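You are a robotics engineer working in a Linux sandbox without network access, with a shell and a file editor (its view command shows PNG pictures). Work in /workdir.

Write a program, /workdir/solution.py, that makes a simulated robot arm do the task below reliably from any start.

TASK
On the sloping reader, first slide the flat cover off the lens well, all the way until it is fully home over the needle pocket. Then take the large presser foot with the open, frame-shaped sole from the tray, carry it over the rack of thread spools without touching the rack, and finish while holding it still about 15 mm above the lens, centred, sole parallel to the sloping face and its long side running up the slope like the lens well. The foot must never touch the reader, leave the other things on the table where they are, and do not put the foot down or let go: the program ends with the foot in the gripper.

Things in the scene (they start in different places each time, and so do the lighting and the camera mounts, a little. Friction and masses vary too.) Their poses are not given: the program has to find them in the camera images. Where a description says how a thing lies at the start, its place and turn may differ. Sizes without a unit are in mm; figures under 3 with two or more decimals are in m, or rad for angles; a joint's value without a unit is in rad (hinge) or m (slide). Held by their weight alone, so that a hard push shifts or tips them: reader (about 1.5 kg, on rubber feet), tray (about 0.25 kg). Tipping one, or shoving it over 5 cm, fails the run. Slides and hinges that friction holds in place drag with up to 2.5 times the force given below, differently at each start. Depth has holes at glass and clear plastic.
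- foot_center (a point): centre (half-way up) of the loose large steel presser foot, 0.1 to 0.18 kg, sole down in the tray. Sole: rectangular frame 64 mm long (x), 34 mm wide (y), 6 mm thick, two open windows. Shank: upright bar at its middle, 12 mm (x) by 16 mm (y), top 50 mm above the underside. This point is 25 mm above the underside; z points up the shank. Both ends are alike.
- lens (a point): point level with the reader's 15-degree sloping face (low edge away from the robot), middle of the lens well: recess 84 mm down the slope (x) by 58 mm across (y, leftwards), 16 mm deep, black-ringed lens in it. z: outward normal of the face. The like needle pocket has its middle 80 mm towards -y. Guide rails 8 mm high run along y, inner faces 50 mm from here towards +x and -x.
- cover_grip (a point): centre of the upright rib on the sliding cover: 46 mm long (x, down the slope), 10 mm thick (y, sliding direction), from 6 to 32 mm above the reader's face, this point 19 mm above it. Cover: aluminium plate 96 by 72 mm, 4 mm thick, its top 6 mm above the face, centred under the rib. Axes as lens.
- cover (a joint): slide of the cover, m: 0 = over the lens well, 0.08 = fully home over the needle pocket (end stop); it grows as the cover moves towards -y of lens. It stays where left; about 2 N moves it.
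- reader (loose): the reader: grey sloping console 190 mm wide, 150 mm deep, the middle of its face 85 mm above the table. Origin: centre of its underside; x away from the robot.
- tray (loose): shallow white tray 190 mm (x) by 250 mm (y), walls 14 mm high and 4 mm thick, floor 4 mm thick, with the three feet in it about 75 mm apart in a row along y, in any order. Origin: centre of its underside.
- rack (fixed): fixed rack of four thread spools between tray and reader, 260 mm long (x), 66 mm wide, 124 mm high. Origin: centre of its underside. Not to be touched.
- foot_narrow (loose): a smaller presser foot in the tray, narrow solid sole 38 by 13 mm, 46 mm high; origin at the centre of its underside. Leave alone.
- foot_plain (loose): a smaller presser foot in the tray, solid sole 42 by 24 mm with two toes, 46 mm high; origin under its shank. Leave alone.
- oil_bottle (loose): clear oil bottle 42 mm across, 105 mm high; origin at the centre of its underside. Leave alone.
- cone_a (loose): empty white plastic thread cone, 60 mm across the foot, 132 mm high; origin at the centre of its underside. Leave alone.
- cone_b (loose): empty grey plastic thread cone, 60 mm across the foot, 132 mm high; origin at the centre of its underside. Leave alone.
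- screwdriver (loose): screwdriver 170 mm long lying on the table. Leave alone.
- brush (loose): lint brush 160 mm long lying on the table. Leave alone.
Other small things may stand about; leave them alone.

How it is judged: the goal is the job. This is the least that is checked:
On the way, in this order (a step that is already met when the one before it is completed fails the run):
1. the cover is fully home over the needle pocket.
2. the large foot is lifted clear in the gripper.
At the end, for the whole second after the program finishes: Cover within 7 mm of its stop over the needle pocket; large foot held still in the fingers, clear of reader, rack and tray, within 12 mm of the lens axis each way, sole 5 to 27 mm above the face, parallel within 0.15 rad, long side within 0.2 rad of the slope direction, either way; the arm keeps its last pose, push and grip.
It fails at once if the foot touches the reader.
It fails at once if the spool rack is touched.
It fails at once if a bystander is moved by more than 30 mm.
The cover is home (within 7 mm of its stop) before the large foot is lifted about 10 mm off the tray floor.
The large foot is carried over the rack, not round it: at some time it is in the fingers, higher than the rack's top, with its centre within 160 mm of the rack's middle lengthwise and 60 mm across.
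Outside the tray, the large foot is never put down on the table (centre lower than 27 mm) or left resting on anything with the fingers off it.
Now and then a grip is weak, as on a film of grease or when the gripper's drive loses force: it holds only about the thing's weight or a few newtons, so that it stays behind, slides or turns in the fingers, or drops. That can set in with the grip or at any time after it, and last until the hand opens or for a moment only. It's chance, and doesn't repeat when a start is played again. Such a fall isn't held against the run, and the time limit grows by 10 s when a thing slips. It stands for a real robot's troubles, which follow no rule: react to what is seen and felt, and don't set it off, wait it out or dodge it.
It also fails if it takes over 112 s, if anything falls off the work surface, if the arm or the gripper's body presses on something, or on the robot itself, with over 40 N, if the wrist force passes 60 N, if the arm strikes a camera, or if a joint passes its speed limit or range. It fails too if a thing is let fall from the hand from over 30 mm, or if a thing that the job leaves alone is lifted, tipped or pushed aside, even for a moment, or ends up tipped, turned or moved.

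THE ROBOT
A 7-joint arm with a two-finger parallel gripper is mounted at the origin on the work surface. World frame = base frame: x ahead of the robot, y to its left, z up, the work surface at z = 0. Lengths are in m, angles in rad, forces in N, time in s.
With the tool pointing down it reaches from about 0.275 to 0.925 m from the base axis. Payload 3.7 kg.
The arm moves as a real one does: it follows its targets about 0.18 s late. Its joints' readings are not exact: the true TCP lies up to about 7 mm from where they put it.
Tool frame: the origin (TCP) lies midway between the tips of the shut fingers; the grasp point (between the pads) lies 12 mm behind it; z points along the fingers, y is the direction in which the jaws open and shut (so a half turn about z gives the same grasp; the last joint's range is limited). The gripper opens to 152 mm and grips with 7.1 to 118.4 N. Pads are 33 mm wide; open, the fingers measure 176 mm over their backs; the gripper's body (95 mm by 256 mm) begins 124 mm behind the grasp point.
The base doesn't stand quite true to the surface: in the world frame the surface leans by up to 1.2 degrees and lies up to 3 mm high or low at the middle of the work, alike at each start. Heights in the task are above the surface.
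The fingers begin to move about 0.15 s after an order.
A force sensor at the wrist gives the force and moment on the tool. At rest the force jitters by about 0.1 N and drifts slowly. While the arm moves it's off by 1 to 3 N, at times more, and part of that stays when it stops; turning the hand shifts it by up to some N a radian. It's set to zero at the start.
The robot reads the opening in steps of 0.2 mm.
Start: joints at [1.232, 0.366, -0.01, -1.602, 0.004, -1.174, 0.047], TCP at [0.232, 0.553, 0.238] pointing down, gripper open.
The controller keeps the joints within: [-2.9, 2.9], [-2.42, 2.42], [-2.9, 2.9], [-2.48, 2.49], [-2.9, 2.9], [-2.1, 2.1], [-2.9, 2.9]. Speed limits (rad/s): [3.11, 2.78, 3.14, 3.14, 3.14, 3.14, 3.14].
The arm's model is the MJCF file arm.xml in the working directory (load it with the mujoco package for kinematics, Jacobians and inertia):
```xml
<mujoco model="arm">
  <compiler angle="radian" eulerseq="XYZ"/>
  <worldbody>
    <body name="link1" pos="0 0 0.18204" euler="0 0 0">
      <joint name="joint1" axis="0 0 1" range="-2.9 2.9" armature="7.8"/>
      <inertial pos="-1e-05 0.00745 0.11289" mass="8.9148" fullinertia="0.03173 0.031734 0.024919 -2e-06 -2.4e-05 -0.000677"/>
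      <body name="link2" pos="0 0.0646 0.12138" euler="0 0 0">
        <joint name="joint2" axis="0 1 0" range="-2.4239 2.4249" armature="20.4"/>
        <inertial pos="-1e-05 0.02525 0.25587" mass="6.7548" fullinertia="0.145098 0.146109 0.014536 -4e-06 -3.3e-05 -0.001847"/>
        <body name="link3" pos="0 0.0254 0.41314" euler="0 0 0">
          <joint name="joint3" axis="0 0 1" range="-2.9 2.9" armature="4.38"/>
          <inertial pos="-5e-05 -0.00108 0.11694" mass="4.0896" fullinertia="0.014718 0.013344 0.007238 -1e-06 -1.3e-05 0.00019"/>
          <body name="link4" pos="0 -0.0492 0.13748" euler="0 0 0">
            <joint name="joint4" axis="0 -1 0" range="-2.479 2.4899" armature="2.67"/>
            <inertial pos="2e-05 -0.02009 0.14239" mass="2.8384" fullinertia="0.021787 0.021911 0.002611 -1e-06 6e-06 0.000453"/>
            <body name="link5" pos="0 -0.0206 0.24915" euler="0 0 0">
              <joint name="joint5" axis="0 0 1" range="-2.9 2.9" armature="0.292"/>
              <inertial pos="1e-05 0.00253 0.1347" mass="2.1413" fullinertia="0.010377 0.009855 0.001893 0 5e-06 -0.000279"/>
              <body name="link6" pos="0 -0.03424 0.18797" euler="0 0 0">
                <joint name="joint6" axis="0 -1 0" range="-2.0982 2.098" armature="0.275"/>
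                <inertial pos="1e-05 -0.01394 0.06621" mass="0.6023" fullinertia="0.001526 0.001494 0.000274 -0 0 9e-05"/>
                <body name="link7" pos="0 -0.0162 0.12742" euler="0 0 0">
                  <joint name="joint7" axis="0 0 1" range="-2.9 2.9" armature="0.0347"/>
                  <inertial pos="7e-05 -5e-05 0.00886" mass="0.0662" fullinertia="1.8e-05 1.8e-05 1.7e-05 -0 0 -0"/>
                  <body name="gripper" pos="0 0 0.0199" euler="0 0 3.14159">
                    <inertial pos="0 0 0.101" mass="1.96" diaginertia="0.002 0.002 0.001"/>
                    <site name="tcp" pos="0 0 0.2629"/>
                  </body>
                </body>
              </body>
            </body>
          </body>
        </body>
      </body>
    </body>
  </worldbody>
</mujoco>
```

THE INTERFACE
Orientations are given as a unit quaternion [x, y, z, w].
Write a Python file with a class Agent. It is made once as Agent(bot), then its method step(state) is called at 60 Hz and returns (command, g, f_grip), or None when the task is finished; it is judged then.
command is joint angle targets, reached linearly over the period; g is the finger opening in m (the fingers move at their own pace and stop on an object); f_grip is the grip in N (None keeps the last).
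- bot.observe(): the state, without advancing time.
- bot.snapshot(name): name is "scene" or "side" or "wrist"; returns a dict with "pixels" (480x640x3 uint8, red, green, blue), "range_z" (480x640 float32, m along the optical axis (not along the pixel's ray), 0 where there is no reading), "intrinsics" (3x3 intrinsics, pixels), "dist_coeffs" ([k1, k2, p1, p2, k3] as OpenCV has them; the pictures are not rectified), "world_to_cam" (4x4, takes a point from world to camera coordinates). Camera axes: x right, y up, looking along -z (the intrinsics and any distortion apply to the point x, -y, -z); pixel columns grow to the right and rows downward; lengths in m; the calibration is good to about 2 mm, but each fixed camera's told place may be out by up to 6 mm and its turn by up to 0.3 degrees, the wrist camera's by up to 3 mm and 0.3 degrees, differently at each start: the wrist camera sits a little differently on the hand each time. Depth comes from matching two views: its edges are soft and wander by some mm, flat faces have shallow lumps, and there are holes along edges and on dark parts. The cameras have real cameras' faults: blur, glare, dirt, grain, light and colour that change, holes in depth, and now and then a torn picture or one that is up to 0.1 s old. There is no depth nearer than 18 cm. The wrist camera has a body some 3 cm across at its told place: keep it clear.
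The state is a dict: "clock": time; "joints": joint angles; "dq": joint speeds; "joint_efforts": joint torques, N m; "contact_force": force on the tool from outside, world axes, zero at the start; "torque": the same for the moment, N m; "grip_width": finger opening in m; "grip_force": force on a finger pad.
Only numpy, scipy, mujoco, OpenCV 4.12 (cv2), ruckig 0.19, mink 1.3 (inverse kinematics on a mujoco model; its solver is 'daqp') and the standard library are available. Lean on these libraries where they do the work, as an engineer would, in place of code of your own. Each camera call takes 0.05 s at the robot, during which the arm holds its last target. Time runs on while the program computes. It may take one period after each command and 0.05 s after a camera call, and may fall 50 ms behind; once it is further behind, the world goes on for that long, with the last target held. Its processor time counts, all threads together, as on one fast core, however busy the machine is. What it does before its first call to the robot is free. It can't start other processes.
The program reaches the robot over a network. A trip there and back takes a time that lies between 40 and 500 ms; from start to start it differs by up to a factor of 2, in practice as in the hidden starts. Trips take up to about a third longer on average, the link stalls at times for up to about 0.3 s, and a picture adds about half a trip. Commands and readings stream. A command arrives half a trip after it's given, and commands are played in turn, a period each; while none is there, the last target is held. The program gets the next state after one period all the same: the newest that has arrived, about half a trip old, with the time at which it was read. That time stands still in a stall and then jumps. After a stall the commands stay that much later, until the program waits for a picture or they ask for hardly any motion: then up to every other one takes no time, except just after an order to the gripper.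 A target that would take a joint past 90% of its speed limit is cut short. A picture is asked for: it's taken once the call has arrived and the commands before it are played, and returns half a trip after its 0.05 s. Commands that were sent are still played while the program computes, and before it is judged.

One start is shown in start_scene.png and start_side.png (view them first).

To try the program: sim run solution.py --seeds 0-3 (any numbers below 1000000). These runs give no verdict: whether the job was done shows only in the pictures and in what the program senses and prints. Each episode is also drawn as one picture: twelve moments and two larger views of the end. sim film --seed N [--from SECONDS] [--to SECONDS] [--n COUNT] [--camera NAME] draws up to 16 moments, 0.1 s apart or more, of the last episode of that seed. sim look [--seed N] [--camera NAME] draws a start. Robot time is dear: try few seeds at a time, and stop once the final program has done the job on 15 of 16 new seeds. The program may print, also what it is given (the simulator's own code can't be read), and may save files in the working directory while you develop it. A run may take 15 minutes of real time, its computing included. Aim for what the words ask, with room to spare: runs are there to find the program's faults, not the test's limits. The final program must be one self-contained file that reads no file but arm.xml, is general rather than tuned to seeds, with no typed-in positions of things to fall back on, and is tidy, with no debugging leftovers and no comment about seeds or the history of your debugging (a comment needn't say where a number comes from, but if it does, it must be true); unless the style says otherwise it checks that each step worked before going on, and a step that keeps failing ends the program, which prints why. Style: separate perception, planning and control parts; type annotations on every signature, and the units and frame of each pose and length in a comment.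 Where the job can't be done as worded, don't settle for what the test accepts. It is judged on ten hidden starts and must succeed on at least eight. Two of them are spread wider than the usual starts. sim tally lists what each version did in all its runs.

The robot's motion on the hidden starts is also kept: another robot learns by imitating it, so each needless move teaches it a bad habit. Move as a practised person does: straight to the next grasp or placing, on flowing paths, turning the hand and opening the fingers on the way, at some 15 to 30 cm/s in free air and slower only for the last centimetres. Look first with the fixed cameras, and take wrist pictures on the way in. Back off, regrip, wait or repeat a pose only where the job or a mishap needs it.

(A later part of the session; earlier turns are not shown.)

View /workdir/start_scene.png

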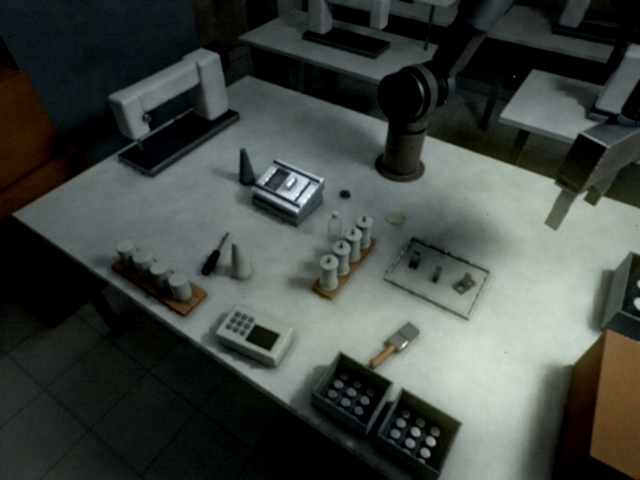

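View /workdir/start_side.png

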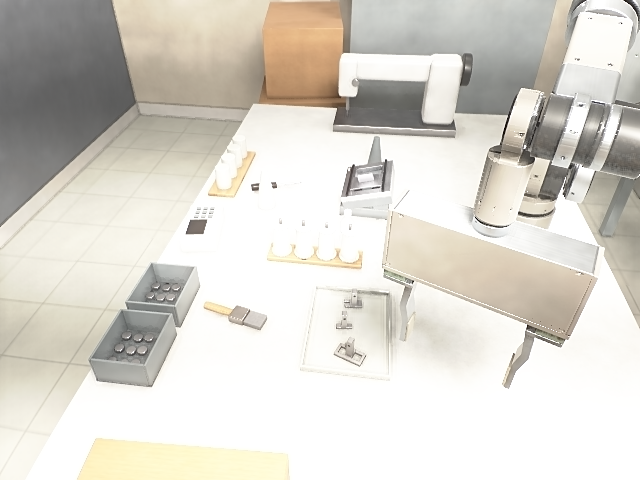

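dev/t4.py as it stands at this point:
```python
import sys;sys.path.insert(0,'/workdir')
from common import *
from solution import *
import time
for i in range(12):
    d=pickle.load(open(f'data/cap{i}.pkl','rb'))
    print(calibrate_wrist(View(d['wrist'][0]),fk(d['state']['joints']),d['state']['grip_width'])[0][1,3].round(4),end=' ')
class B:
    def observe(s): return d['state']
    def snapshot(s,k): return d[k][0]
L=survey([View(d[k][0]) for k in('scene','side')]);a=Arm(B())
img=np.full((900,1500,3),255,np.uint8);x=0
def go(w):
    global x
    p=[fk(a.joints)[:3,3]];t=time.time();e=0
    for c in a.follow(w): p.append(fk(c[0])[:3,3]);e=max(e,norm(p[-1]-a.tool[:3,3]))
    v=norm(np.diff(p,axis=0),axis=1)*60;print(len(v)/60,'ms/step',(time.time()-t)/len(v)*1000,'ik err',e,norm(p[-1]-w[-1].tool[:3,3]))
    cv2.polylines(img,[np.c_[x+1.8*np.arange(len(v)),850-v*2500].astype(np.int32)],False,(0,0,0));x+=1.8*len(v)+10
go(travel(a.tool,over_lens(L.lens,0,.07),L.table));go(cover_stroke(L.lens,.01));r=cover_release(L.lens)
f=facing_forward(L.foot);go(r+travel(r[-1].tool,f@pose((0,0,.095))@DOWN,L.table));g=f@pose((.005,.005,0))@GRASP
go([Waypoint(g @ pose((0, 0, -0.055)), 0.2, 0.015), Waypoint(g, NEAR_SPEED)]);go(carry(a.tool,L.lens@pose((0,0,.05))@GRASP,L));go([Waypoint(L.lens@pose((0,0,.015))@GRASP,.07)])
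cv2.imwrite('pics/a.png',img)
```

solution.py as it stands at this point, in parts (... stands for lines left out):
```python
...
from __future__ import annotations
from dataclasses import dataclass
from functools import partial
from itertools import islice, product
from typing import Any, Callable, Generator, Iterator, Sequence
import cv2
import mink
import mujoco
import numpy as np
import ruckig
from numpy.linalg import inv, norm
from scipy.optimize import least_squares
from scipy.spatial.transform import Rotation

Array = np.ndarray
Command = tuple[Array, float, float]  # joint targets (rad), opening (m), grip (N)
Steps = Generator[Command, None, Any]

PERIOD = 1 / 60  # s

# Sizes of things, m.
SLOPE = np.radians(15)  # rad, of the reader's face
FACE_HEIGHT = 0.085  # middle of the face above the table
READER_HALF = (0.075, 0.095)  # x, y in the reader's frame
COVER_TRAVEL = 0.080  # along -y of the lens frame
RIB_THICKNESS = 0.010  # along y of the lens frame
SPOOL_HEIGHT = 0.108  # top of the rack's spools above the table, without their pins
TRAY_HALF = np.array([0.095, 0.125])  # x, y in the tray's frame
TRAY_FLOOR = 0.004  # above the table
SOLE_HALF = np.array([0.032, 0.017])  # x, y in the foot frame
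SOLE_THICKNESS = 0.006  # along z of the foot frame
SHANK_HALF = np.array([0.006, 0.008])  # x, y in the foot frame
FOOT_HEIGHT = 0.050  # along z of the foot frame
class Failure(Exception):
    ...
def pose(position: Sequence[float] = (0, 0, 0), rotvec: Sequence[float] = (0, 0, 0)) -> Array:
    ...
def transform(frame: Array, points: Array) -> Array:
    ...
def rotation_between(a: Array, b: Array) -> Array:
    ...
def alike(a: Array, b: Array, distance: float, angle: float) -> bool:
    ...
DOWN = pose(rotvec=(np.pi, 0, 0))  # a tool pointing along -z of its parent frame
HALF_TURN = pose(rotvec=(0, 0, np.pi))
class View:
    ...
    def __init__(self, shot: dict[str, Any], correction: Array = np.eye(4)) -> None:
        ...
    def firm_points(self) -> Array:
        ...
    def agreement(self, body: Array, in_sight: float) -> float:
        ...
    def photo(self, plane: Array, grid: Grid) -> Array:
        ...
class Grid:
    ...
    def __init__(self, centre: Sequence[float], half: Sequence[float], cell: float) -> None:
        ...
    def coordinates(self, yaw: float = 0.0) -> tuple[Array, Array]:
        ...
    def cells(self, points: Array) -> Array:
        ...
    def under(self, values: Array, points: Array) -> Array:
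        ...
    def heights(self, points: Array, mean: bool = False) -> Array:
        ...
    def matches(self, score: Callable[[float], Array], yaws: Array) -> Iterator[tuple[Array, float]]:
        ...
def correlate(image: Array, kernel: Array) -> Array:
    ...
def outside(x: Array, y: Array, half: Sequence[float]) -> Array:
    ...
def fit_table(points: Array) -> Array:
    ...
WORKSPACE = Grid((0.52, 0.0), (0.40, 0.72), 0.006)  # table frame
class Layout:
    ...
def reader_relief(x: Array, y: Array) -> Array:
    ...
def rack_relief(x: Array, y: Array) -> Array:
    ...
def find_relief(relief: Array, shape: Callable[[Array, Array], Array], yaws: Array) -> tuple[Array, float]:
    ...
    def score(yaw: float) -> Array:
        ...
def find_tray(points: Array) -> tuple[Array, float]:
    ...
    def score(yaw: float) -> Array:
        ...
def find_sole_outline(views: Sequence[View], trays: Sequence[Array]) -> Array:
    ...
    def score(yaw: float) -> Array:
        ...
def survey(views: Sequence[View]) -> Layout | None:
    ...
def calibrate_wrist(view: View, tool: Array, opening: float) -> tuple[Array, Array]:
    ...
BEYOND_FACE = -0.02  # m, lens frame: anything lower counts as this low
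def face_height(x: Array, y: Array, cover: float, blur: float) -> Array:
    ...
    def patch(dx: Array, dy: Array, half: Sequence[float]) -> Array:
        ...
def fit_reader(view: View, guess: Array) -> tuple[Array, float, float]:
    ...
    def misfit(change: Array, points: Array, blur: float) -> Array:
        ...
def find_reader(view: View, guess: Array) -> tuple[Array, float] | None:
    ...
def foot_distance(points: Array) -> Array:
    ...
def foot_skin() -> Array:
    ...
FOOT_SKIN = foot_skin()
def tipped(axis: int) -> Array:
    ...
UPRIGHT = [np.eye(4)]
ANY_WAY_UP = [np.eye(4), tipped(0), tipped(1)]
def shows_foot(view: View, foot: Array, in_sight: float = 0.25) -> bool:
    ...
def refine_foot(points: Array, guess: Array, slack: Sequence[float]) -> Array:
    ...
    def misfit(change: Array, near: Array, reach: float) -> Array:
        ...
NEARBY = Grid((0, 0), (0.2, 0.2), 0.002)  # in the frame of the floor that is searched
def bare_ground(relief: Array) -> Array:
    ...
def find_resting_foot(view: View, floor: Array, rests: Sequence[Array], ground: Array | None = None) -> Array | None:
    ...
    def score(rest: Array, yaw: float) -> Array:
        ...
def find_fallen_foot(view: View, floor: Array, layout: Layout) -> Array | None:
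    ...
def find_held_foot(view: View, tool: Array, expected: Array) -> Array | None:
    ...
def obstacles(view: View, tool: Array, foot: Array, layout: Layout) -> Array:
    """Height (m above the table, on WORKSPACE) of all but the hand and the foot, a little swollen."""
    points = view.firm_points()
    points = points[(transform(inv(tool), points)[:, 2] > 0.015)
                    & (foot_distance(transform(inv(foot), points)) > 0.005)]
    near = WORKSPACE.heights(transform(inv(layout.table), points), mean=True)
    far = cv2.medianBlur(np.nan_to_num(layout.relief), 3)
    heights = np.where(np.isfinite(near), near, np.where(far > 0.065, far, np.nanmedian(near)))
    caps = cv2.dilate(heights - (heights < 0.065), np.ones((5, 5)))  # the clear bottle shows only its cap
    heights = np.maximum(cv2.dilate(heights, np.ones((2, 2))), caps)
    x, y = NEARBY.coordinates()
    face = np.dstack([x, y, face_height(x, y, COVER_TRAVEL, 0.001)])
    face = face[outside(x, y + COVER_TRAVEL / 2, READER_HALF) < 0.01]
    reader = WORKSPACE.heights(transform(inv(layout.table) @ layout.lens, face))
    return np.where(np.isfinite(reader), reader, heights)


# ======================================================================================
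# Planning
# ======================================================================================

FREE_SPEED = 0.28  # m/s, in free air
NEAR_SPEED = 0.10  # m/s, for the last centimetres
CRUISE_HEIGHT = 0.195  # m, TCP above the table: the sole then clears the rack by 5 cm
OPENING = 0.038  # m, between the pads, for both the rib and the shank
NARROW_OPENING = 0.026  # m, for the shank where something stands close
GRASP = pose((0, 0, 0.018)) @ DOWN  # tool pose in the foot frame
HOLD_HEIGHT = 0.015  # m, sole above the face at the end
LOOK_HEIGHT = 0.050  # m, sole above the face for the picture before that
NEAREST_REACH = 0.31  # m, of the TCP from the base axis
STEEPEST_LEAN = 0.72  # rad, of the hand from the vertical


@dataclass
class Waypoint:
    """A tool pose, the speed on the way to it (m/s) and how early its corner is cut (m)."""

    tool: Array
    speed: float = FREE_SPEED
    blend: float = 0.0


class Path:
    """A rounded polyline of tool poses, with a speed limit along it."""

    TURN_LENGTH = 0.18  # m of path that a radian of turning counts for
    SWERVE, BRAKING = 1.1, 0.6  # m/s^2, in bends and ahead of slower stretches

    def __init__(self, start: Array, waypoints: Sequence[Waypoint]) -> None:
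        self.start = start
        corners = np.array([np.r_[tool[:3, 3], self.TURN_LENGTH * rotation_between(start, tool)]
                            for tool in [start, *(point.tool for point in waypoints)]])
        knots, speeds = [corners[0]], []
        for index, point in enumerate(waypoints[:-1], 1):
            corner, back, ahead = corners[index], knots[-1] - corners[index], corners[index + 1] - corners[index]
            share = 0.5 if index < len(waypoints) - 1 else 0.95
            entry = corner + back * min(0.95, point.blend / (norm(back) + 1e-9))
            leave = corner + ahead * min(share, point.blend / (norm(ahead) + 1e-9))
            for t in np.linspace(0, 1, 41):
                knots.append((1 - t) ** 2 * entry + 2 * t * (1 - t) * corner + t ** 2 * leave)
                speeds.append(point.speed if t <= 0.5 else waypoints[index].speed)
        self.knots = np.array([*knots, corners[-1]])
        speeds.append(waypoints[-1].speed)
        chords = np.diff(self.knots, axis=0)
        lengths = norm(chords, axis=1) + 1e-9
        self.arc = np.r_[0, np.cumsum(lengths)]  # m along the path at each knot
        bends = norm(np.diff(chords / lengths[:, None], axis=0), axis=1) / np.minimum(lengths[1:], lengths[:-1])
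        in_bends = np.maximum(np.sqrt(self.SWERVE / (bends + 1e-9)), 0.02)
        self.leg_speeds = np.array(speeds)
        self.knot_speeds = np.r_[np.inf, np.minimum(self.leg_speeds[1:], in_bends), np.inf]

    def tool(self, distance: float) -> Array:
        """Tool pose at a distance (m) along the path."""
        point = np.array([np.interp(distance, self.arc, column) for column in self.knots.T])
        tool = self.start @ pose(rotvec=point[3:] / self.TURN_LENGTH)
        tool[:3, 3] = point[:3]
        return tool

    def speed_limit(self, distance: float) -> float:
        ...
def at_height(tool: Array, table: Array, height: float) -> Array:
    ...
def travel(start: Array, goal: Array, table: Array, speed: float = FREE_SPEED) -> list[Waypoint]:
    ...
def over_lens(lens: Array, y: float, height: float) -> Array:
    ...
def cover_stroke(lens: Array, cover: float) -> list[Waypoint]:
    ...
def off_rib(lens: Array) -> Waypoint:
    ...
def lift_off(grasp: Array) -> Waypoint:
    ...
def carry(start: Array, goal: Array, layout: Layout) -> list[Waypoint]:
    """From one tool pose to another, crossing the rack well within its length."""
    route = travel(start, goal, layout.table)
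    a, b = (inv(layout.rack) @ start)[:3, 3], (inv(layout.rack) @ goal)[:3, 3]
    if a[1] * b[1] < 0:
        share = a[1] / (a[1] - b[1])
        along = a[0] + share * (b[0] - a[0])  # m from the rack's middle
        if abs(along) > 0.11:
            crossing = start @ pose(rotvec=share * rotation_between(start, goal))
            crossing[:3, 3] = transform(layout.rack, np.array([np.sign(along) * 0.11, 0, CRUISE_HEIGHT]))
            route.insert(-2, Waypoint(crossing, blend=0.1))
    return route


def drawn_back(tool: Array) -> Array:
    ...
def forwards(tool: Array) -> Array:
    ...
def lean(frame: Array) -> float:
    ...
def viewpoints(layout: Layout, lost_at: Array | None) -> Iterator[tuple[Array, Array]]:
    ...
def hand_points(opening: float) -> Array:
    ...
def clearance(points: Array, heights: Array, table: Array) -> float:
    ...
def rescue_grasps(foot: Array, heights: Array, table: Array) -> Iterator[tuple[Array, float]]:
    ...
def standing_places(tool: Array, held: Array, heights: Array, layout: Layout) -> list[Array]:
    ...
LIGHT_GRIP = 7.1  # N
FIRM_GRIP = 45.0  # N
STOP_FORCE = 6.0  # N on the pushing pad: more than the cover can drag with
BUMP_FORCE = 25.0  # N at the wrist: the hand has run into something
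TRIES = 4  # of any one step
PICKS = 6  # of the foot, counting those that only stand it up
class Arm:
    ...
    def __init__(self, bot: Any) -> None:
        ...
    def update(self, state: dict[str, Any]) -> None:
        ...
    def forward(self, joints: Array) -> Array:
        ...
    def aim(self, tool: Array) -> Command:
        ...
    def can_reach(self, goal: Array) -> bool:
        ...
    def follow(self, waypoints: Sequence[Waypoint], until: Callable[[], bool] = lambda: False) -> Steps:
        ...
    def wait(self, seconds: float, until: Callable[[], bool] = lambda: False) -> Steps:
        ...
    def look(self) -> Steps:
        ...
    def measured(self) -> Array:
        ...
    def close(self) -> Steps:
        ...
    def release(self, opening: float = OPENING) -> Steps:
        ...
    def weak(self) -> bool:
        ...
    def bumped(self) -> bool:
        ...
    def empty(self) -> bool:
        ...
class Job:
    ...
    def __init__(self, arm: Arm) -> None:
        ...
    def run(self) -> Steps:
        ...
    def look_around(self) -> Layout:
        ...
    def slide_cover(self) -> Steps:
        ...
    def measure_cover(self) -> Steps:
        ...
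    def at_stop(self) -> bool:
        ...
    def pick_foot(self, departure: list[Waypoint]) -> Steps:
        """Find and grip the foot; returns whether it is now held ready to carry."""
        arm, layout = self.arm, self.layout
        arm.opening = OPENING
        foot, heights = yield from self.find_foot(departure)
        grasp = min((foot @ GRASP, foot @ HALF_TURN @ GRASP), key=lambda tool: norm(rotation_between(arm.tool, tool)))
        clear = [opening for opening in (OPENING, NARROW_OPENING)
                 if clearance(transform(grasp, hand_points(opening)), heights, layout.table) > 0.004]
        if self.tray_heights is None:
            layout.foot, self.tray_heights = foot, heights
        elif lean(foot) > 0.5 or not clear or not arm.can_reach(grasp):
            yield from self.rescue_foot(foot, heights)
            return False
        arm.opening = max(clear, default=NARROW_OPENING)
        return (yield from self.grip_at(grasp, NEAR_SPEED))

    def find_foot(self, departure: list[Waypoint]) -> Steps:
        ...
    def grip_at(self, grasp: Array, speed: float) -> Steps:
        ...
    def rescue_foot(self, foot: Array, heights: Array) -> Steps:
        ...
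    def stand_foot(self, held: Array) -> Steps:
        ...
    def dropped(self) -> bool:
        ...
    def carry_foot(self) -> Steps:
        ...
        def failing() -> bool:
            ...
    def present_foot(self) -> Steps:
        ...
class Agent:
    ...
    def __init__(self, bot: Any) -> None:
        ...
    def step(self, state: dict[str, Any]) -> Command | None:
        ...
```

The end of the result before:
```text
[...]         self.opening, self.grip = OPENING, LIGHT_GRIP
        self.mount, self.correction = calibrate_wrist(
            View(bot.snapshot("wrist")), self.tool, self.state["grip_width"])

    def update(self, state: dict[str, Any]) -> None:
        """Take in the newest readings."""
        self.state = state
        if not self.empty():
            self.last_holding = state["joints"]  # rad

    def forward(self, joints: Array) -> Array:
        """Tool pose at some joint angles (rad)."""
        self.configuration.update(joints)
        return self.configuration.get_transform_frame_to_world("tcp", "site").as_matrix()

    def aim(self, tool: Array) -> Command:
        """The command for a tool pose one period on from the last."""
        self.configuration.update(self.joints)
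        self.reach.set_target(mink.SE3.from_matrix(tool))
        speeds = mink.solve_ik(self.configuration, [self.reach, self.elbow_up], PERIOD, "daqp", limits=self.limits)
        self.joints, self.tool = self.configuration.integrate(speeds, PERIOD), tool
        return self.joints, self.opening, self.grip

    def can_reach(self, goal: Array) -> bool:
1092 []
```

```bash
cd /workdir; python - <<'E'
s=open('solution.py').read()
def rep(a,b):
    global s
    assert a in s,a
    s=s.replace(a,b)
rep('''    """A rounded polyline of tool poses, with a speed limit along it."""
''','''    """A rounded polyline of tool poses, with a speed limit along it.

    Turns are measured from DOWN, so the hand never swings round the back, past the last joint's range.
    """
''')
rep("        self.start = start\n","")
rep("self.TURN_LENGTH * rotation_between(start, tool)","self.TURN_LENGTH * rotation_between(DOWN, tool)")
rep("tool = self.start @ pose(rotvec","tool = DOWN @ pose(rotvec")
rep('''        if abs(along) > 0.11:
            crossing = start @ pose(rotvec=share * rotation_between(start, goal))
            crossing[:3, 3] = transform(layout.rack, np.array([np.sign(along) * 0.11, 0, CRUISE_HEIGHT]))
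''','''        if abs(along) > CROSSING_RANGE:
            direct = Path(start, [Waypoint(goal)])
            crossing = direct.tool(share * direct.arc[-1])
            crossing[:3, 3] = transform(layout.rack, np.array([np.sign(along) * CROSSING_RANGE, 0, CRUISE_HEIGHT]))
''')
rep("OPENING = 0.038","CROSSING_RANGE = 0.09  # m, along x of the rack's frame, within which the foot passes over it\nOPENING = 0.038")
rep('''        grasp = min((foot @ GRASP, foot @ HALF_TURN @ GRASP), key=lambda tool: norm(rotation_between(arm.tool, tool)))
''','''        grasp = min((foot @ GRASP, foot @ HALF_TURN @ GRASP),
                    key=lambda tool: (not arm.can_reach(tool) if tool[0, 0] < 0 else False,
                                      norm(rotation_between(arm.tool, tool))))
''')
rep('''        grasp = min((foot @ GRASP, foot @ HALF_TURN @ GRASP),
                    key=lambda tool: (not arm.can_reach(tool) if tool[0, 0] < 0 else False,
                                      norm(rotation_between(arm.tool, tool))))
''','''        grasp = top_grasp(foot, arm.tool)
''')
rep('''def lean(''','''def top_grasp(foot: Array, tool: Array) -> Array:
    """Tool pose that grips an upright foot: least turn from the tool's pose, but not facing backwards."""
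    grasp = min((foot @ GRASP, foot @ HALF_TURN @ GRASP), key=lambda option: norm(rotation_between(tool, option)))
    return grasp if grasp[0, 0] > -0.2 else forwards(grasp)


def lean(''')
rep("# Sizes of things, m.","# Sizes of things, m unless noted.")
open('solution.py','w').write(s)
E
wc -l solution.py; sed -i 's/r=cover_release(L.lens)/r=[off_rib(L.lens)]/; s/facing_forward(L.foot)/forwards(L.foot)/' dev/t4.py; python dev/t4.py && sim run solution.py --seeds 1000-1015
```

```text
1101 solution.py
0.0053 0.006 0.0053 0.0057 0.0082 0.0064 0.0051 0.0051 0.0065 0.0046 0.0046 0.0079 3.9166666666666665 ms/step 0.22529744087381565 ik err 1.4900820182079828e-05 3.8450010198561873e-10
1.9166666666666667 ms/step 0.22952452949855637 ik err 6.108234751817283e-06 3.7333295442588167e-10
2.783333333333333 ms/step 0.2228971013052021 ik err 2.3290203931278605e-05 7.119515312210115e-10
0.9166666666666666 ms/step 0.2363421700217507 ik err 5.759878527994198e-06 7.176112191900195e-10
2.533333333333333 ms/step 0.2443429670835796 ik err 2.5732294088904864e-05 3.8456508846548514e-10
0.6666666666666666 ms/step 0.2124309539794922 ik err 1.3848418994607075e-06 4.1149310360002527e-10
seed 1000: ran (27.98 s, 0.87 s of it while the program computed)
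  peaks (forces smoothed over 0.04 s; joint_speed as a share of its limit): {'wrist_N': 18.02, 'joint_speed': 0.2}
  printed:
    The grip went weak over the tray; looking.
    Done: cover at 81 mm; sole 15 mm above the face, 1 mm off the lens axis, 0.00 rad askew.
seed 1001: ran (21.82 s, 0.73 s of it while the program computed)
  peaks (forces smoothed over 0.04 s; joint_speed as a share of its limit): {'wrist_N': 11.26, 'joint_speed': 0.22}
  printed:
    Done: cover at 80 mm; sole 18 mm above the face, 0 mm off the lens axis, 0.00 rad askew.
seed 1002: ran (20.72 s, 0.68 s of it while the program computed)
  peaks (forces smoothed over 0.04 s; joint_speed as a share of its limit): {'wrist_N': 12.43, 'joint_speed': 0.23}
  printed:
    Done: cover at 80 mm; sole 16 mm above the face, 1 mm off the lens axis, 0.01 rad askew.
seed 1003: ran (21.23 s, 0.7 s of it while the program computed)
  peaks (forces smoothed over 0.04 s; joint_speed as a share of its limit): {'wrist_N': 14.2, 'joint_speed': 0.35}
  printed:
    Done: cover at 81 mm; sole 16 mm above the face, 1 mm off the lens axis, 0.00 rad askew.
seed 1004: ran (24.07 s, 0.84 s of it while the program computed)
  peaks (forces smoothed over 0.04 s; joint_speed as a share of its limit): {'wrist_N': 20.81, 'joint_speed': 0.19}
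  printed:
    Done: cover at 81 mm; sole 16 mm above the face, 1 mm off the lens axis, 0.00 rad askew.
seed 1005: ran (21.4 s, 0.77 s of it while the program computed)
  peaks (forces smoothed over 0.04 s; joint_speed as a share of its limit): {'wrist_N': 15.49, 'joint_speed': 0.25}
  printed:
    Done: cover at 80 mm; sole 16 mm above the face, 1 mm off the lens axis, 0.00 rad askew.
seed 1006: ran (22.36 s, 0.64 s of it while the program computed)
  peaks (forces smoothed over 0.04 s; joint_speed as a share of its limit): {'wrist_N': 10.77, 'joint_speed': 0.2}
  printed:
    Done: cover at 80 mm; sole 15 mm above the face, 2 mm off the lens axis, 0.00 rad askew.
seed 1007: ran (21.6 s, 0.67 s of it while the program computed)
  peaks (forces smoothed over 0.04 s; joint_speed as a share of its limit): {'wrist_N': 10.4, 'joint_speed': 0.2}
  printed:
    Done: cover at 80 mm; sole 16 mm above the face, 1 mm off the lens axis, 0.01 rad askew.
seed 1008: ran (23.0 s, 0.92 s of it while the program computed)
  peaks (forces smoothed over 0.04 s; joint_speed as a share of its limit): {'wrist_N': 10.35, 'joint_speed': 0.2}
  printed:
    Done: cover at 80 mm; sole 17 mm above the face, 1 mm off the lens axis, 0.01 rad askew.
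seed 1009: ran (22.57 s, 0.66 s of it while the program computed)
  peaks (forces smoothed over 0.04 s; joint_speed as a share of its limit): {'wrist_N': 12.53, 'joint_speed': 0.3}
  printed:
    Done: cover at 81 mm; sole 15 mm above the face, 0 mm off the lens axis, 0.00 rad askew.
seed 1010: ran (20.24 s, 0.88 s of it while the program computed)
  peaks (forces smoothed over 0.04 s; joint_speed as a share of its limit): {'wrist_N': 20.88, 'joint_speed': 0.2}
  printed:
    Done: cover at 80 mm; sole 16 mm above the face, 0 mm off the lens axis, 0.01 rad askew.
seed 1011: ran (20.86 s, 0.8 s of it while the program computed)
  peaks (forces smoothed over 0.04 s; joint_speed as a share of its limit): {'wrist_N': 20.97, 'joint_speed': 0.23}
  printed:
    Done: cover at 80 mm; sole 17 mm above the face, 0 mm off the lens axis, 0.00 rad askew.
seed 1012: ran (22.77 s, 0.7 s of it while the program computed)
  peaks (forces smoothed over 0.04 s; joint_speed as a share of its limit): {'wrist_N': 10.82, 'joint_speed': 0.23}
  printed:
    Done: cover at 80 mm; sole 15 mm above the face, 0 mm off the lens axis, 0.00 rad askew.
seed 1013: ran (20.35 s, 0.72 s of it while the program computed)
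  peaks (forces smoothed over 0.04 s; joint_speed as a share of its limit): {'wrist_N': 9.44, 'joint_speed': 0.22}
  printed:
    Done: cover at 80 mm; sole 17 mm above the face, 2 mm off the lens axis, 0.00 rad askew.
seed 1014: ran (22.74 s, 0.87 s of it while the program computed)
  peaks (forces smoothed over 0.04 s; joint_speed as a share of its limit): {'wrist_N': 15.56, 'joint_speed': 0.23}
  printed:
    Done: cover at 80 mm; sole 18 mm above the face, 1 mm off the lens axis, 0.00 rad askew.
seed 1015: ran (19.8 s, 0.76 s of it while the program computed)
  peaks (forces smoothed over 0.04 s; joint_speed as a share of its limit): {'wrist_N': 12.69, 'joint_speed': 0.21}
  printed:
    Done: cover at 80 mm; sole 18 mm above the face, 0 mm off the lens axis, 0.00 rad askew.
seed 1000 drawn, picture: /workdir/pics/film_66_1000.png
seed 1001 drawn, picture: /workdir/pics/film_66_1001.png
seed 1002 drawn, picture: /workdir/pics/film_66_1002.png
seed 1003 drawn, picture: /workdir/pics/film_66_1003.png
seed 1004 drawn, picture: /workdir/pics/film_66_1004.png
seed 1005 drawn, picture: /workdir/pics/film_66_1005.png
seed 1006 drawn, picture: /workdir/pics/film_66_1006.png
seed 1007 drawn, picture: /workdir/pics/film_66_1007.png
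seed 1008 drawn, picture: /workdir/pics/film_66_1008.png
seed 1009 drawn, picture: /workdir/pics/film_66_1009.png
seed 1010 drawn, picture: /workdir/pics/film_66_1010.png
seed 1011 drawn, picture: /workdir/pics/film_66_1011.png
seed 1012 drawn, picture: /workdir/pics/film_66_1012.png
seed 1013 drawn, picture: /workdir/pics/film_66_1013.png
seed 1014 drawn, picture: /workdir/pics/film_66_1014.png
seed 1015 drawn, picture: /workdir/pics/film_66_1015.png
16 run
```

```bash
cd /workdir; python - <<'E'
import cv2,numpy as np
a=[];b=[]
for s in range(1000,1016):
    im=cv2.imread(f'pics/film_66_{s}.png')
    a.append(cv2.resize(im[790:1000,190:500],None,fx=1.5,fy=1.5))
    f,l=im[40:225,40:280],im[490:675,940:1180]
    b.append(cv2.resize(np.dstack([cv2.cvtColor(x,6) for x in (f,f,l)]),None,fx=2,fy=2))
for n,x in(('a',a),('b',b)): cv2.imwrite(f'pics/{n}.png',np.vstack([np.hstack(x[i:i+4]) for i in range(0,16,4)]))
E
sim film --seed 1015 --from 12.5 --to 18 --n 12 --camera side; sim tally | tail -25; grep -E "^(def|class) |^    def " solution.py | sort | uniq -d
```

View /workdir/pics/a.png

View /workdir/pics/b.png

```text
picture: /workdir/pics/part_0_1015.png
version 1, dev/cap.py: 12 runs, on seeds 0-11; peak wrist force 0 N, highest fall 0 mm, largest shift of a thing to be left alone 0 mm
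version 2, dev/cap2.py: 2 runs, on seeds 0-1; peak wrist force 2 N, highest fall 0 mm, largest shift of a thing to be left alone 0 mm
version 3, dev/cap2.py: 3 runs, on seeds 0-2; peak wrist force 8 N, highest fall 0 mm, largest shift of a thing to be left alone 0 mm
version 4, dev/cap3.py: 1 runs, on seeds 2; peak wrist force 60 N, highest fall 0 mm, largest shift of a thing to be left alone 0 mm
version 5, dev/cap3.py: 1 runs, on seeds 2; peak wrist force 59 N, highest fall 0 mm, largest shift of a thing to be left alone 0 mm
version 6, dev/rec.py: 15 runs, on seeds 2-16; peak wrist force 20 N, highest fall 0 mm, largest shift of a thing to be left alone 0 mm
version 7, dev/inj.py: 12 runs, on seeds 20-27; peak wrist force 31 N, highest fall 146 mm, largest shift of a thing to be left alone 34 mm
version 8, dev/inj2.py: 2 runs, on seeds 28-29; peak wrist force 21 N, highest fall 0 mm, largest shift of a thing to be left alone 0 mm
version 9, dev/inj2.py: 2 runs, on seeds 30-31; peak wrist force 15 N, highest fall 0 mm, largest shift of a thing to be left alone 0 mm
version 10, solution.py as it stands: 16 runs, on seeds 1000-1015; peak wrist force 21 N, highest fall 0 mm, largest shift of a thing to be left alone 0 mm
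    def __init__(self, bot: Any) -> None:
    def score(yaw: float) -> Array:
```

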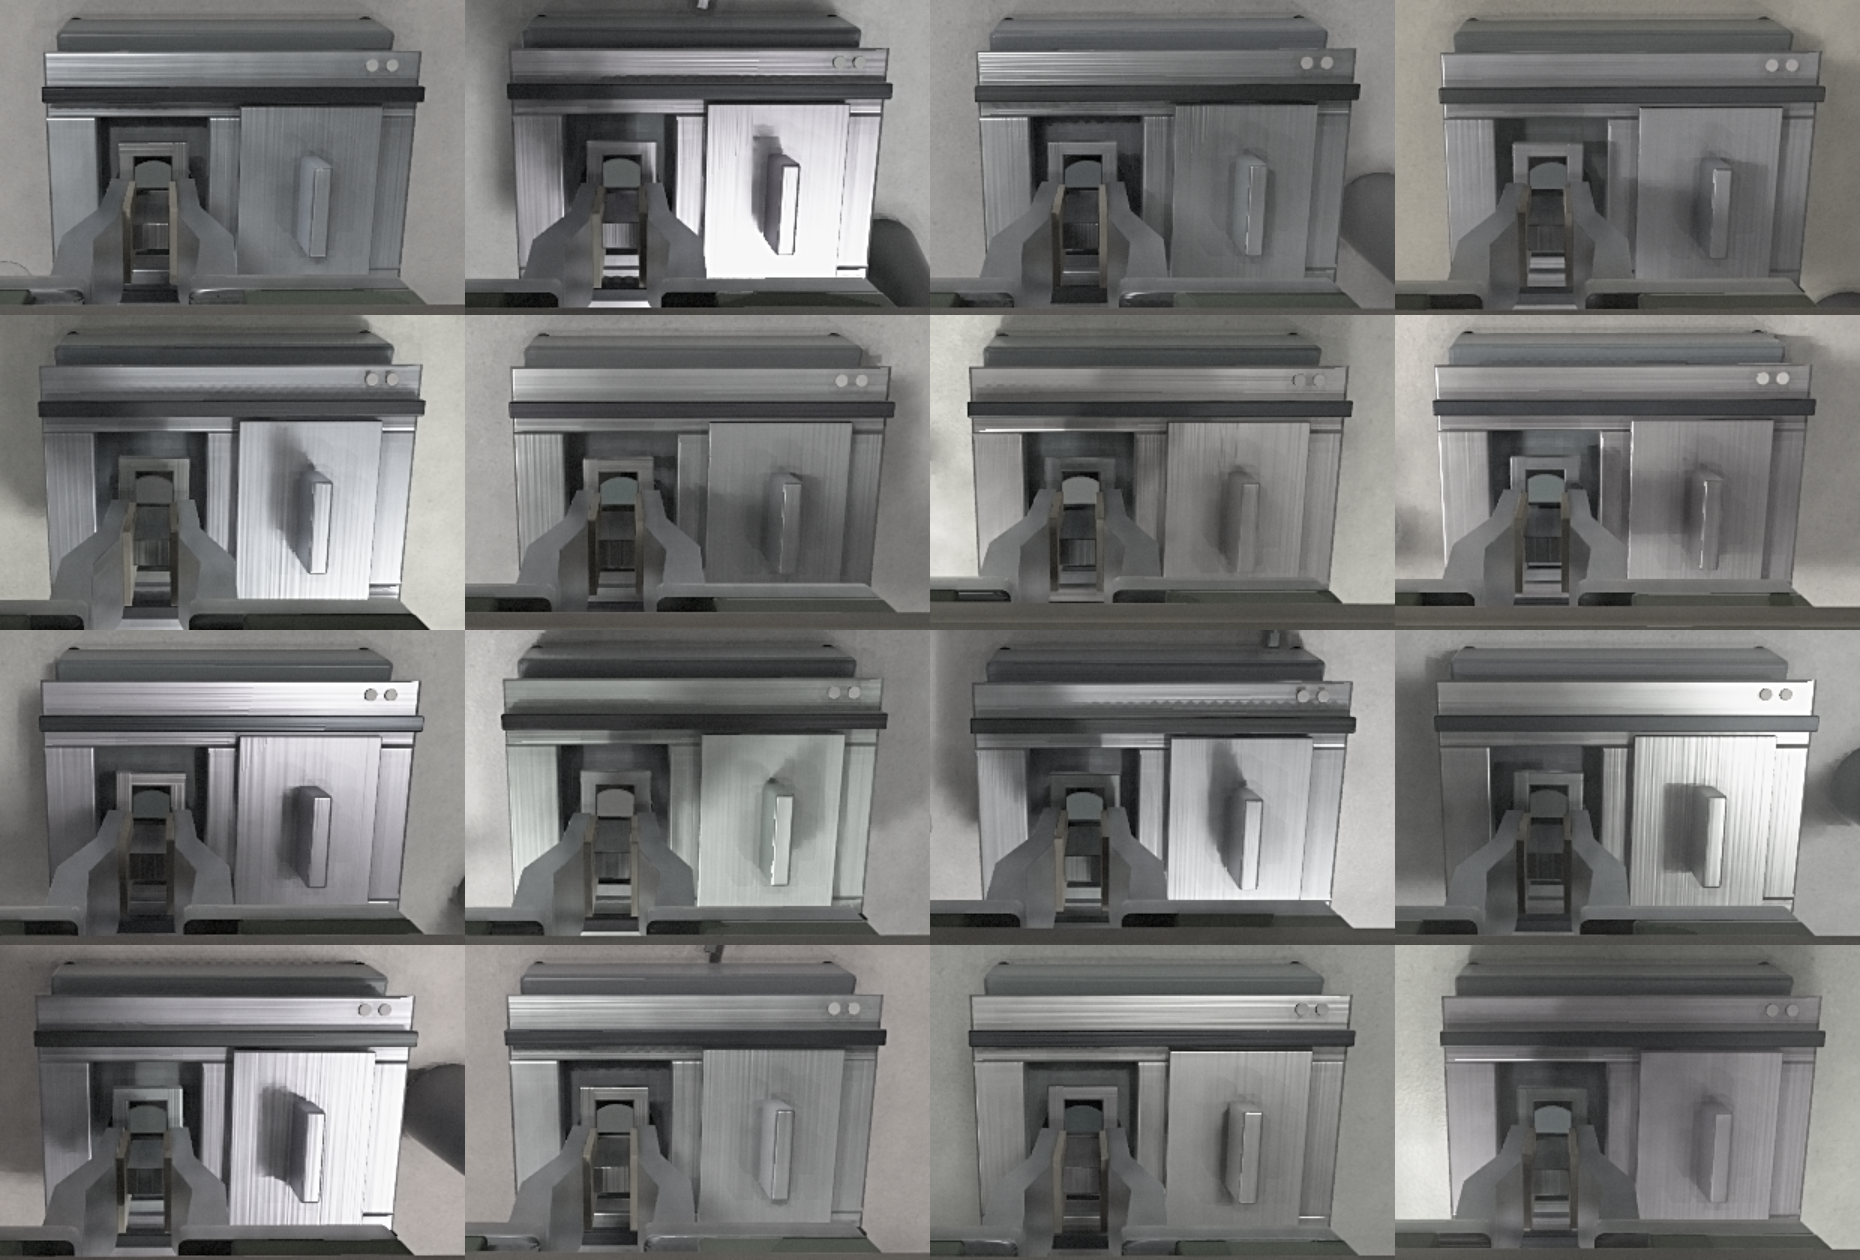

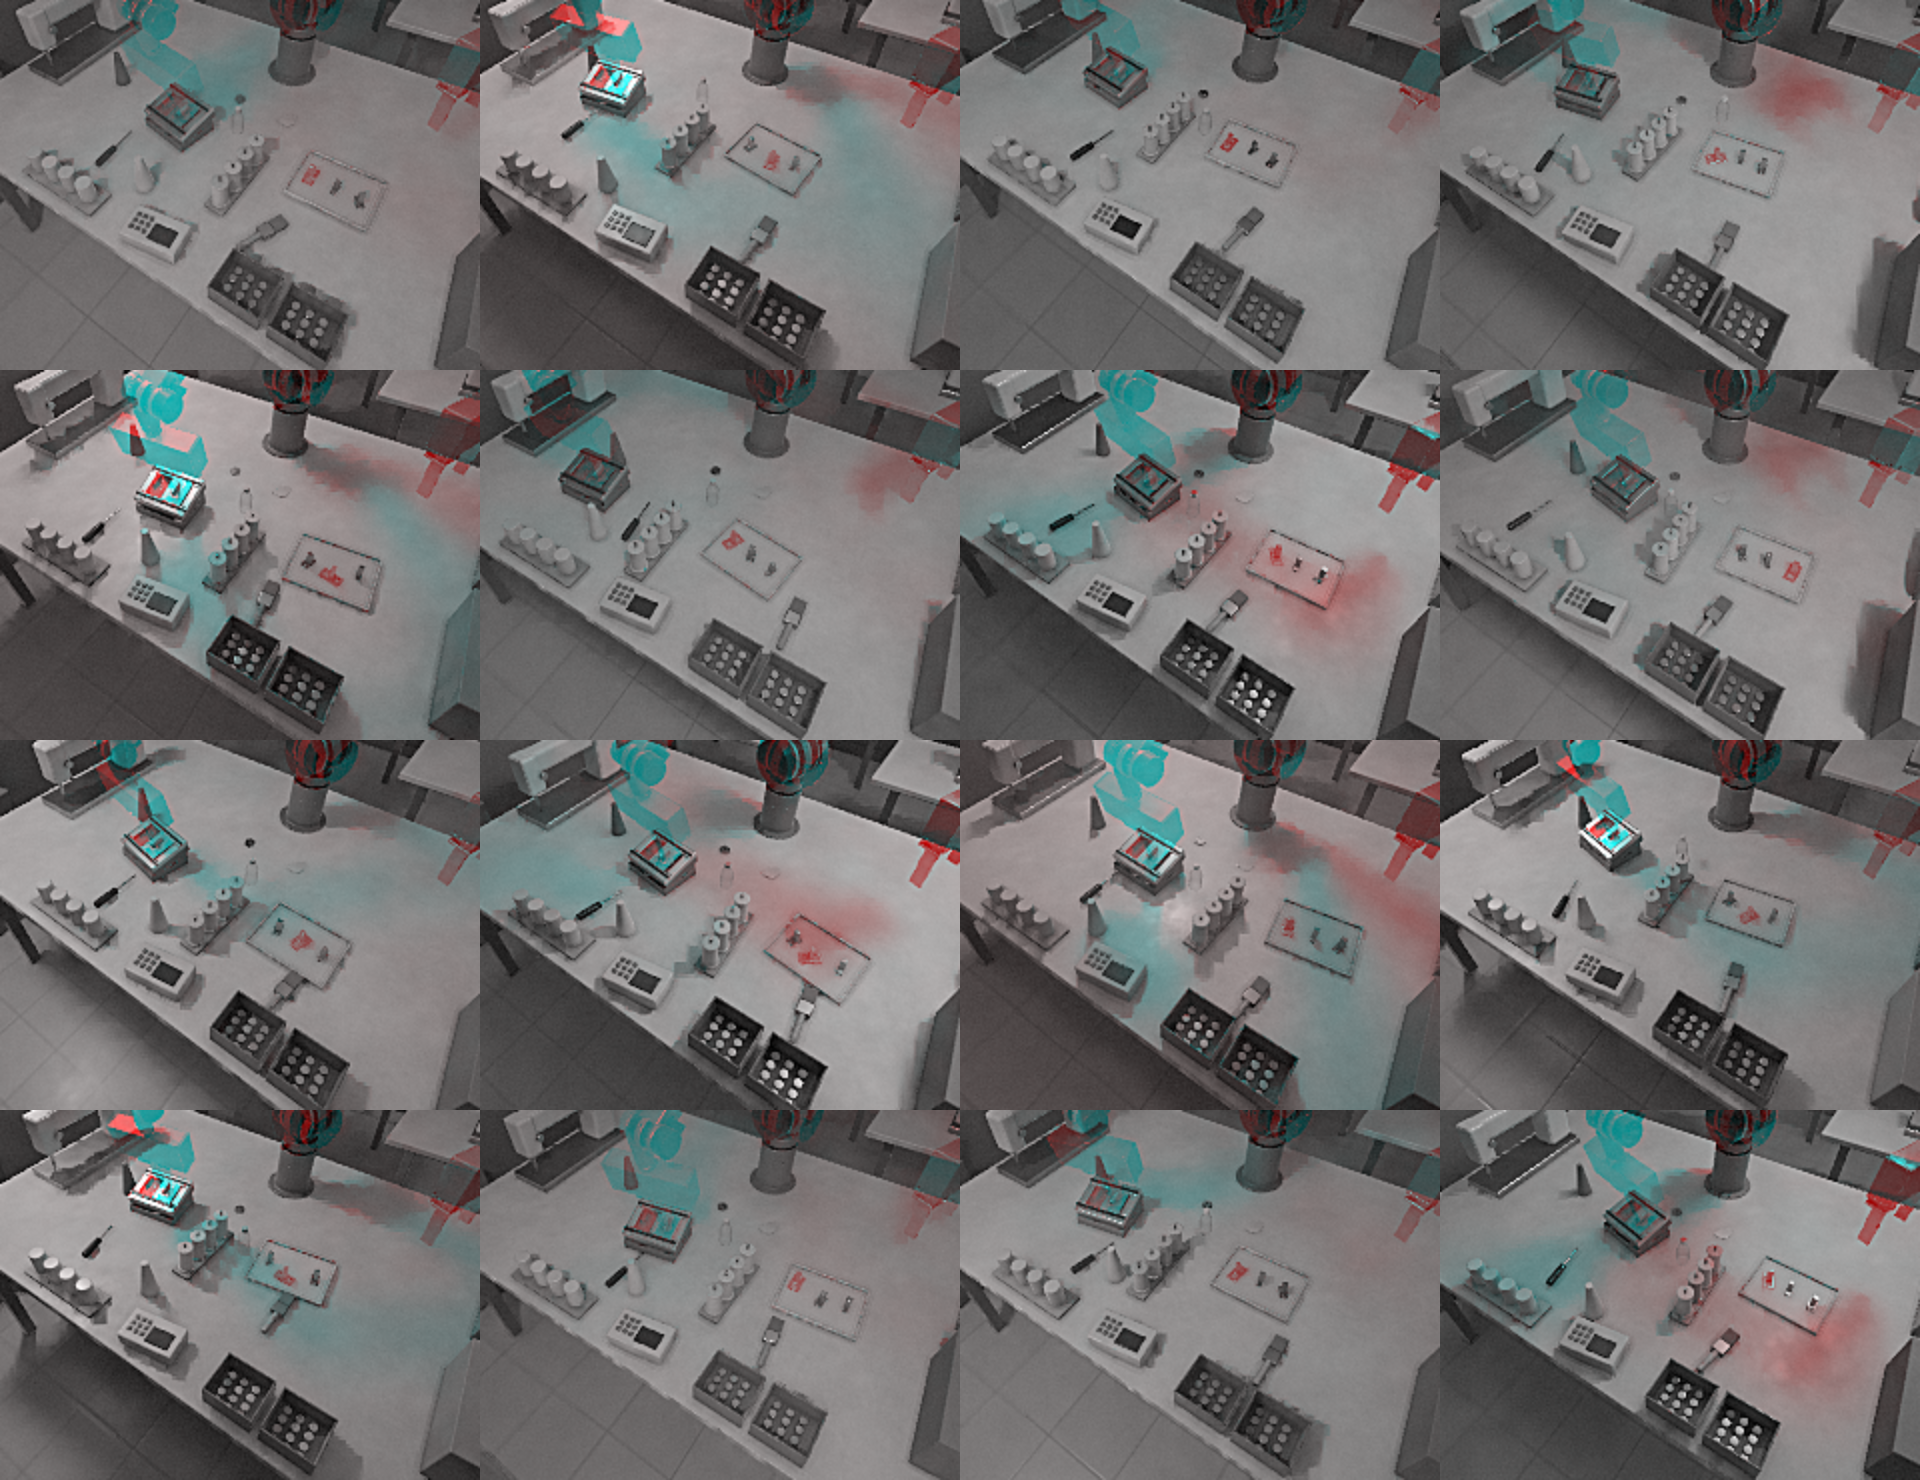

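View /workdir/pics/part_0_1015.png

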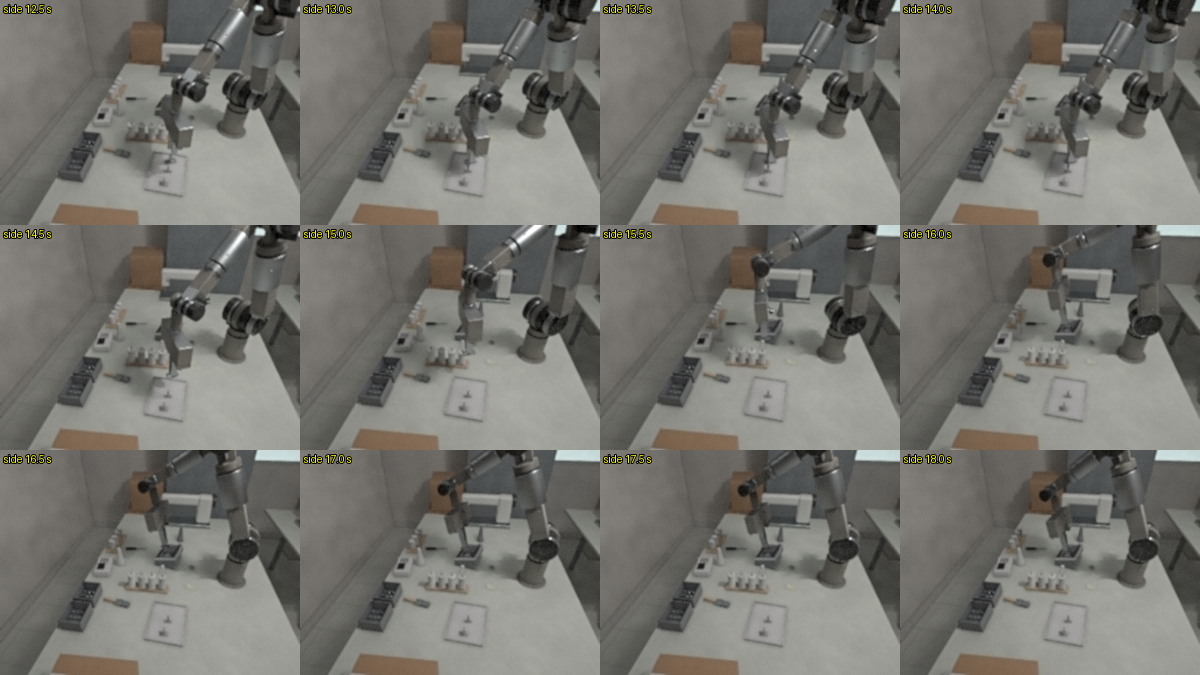

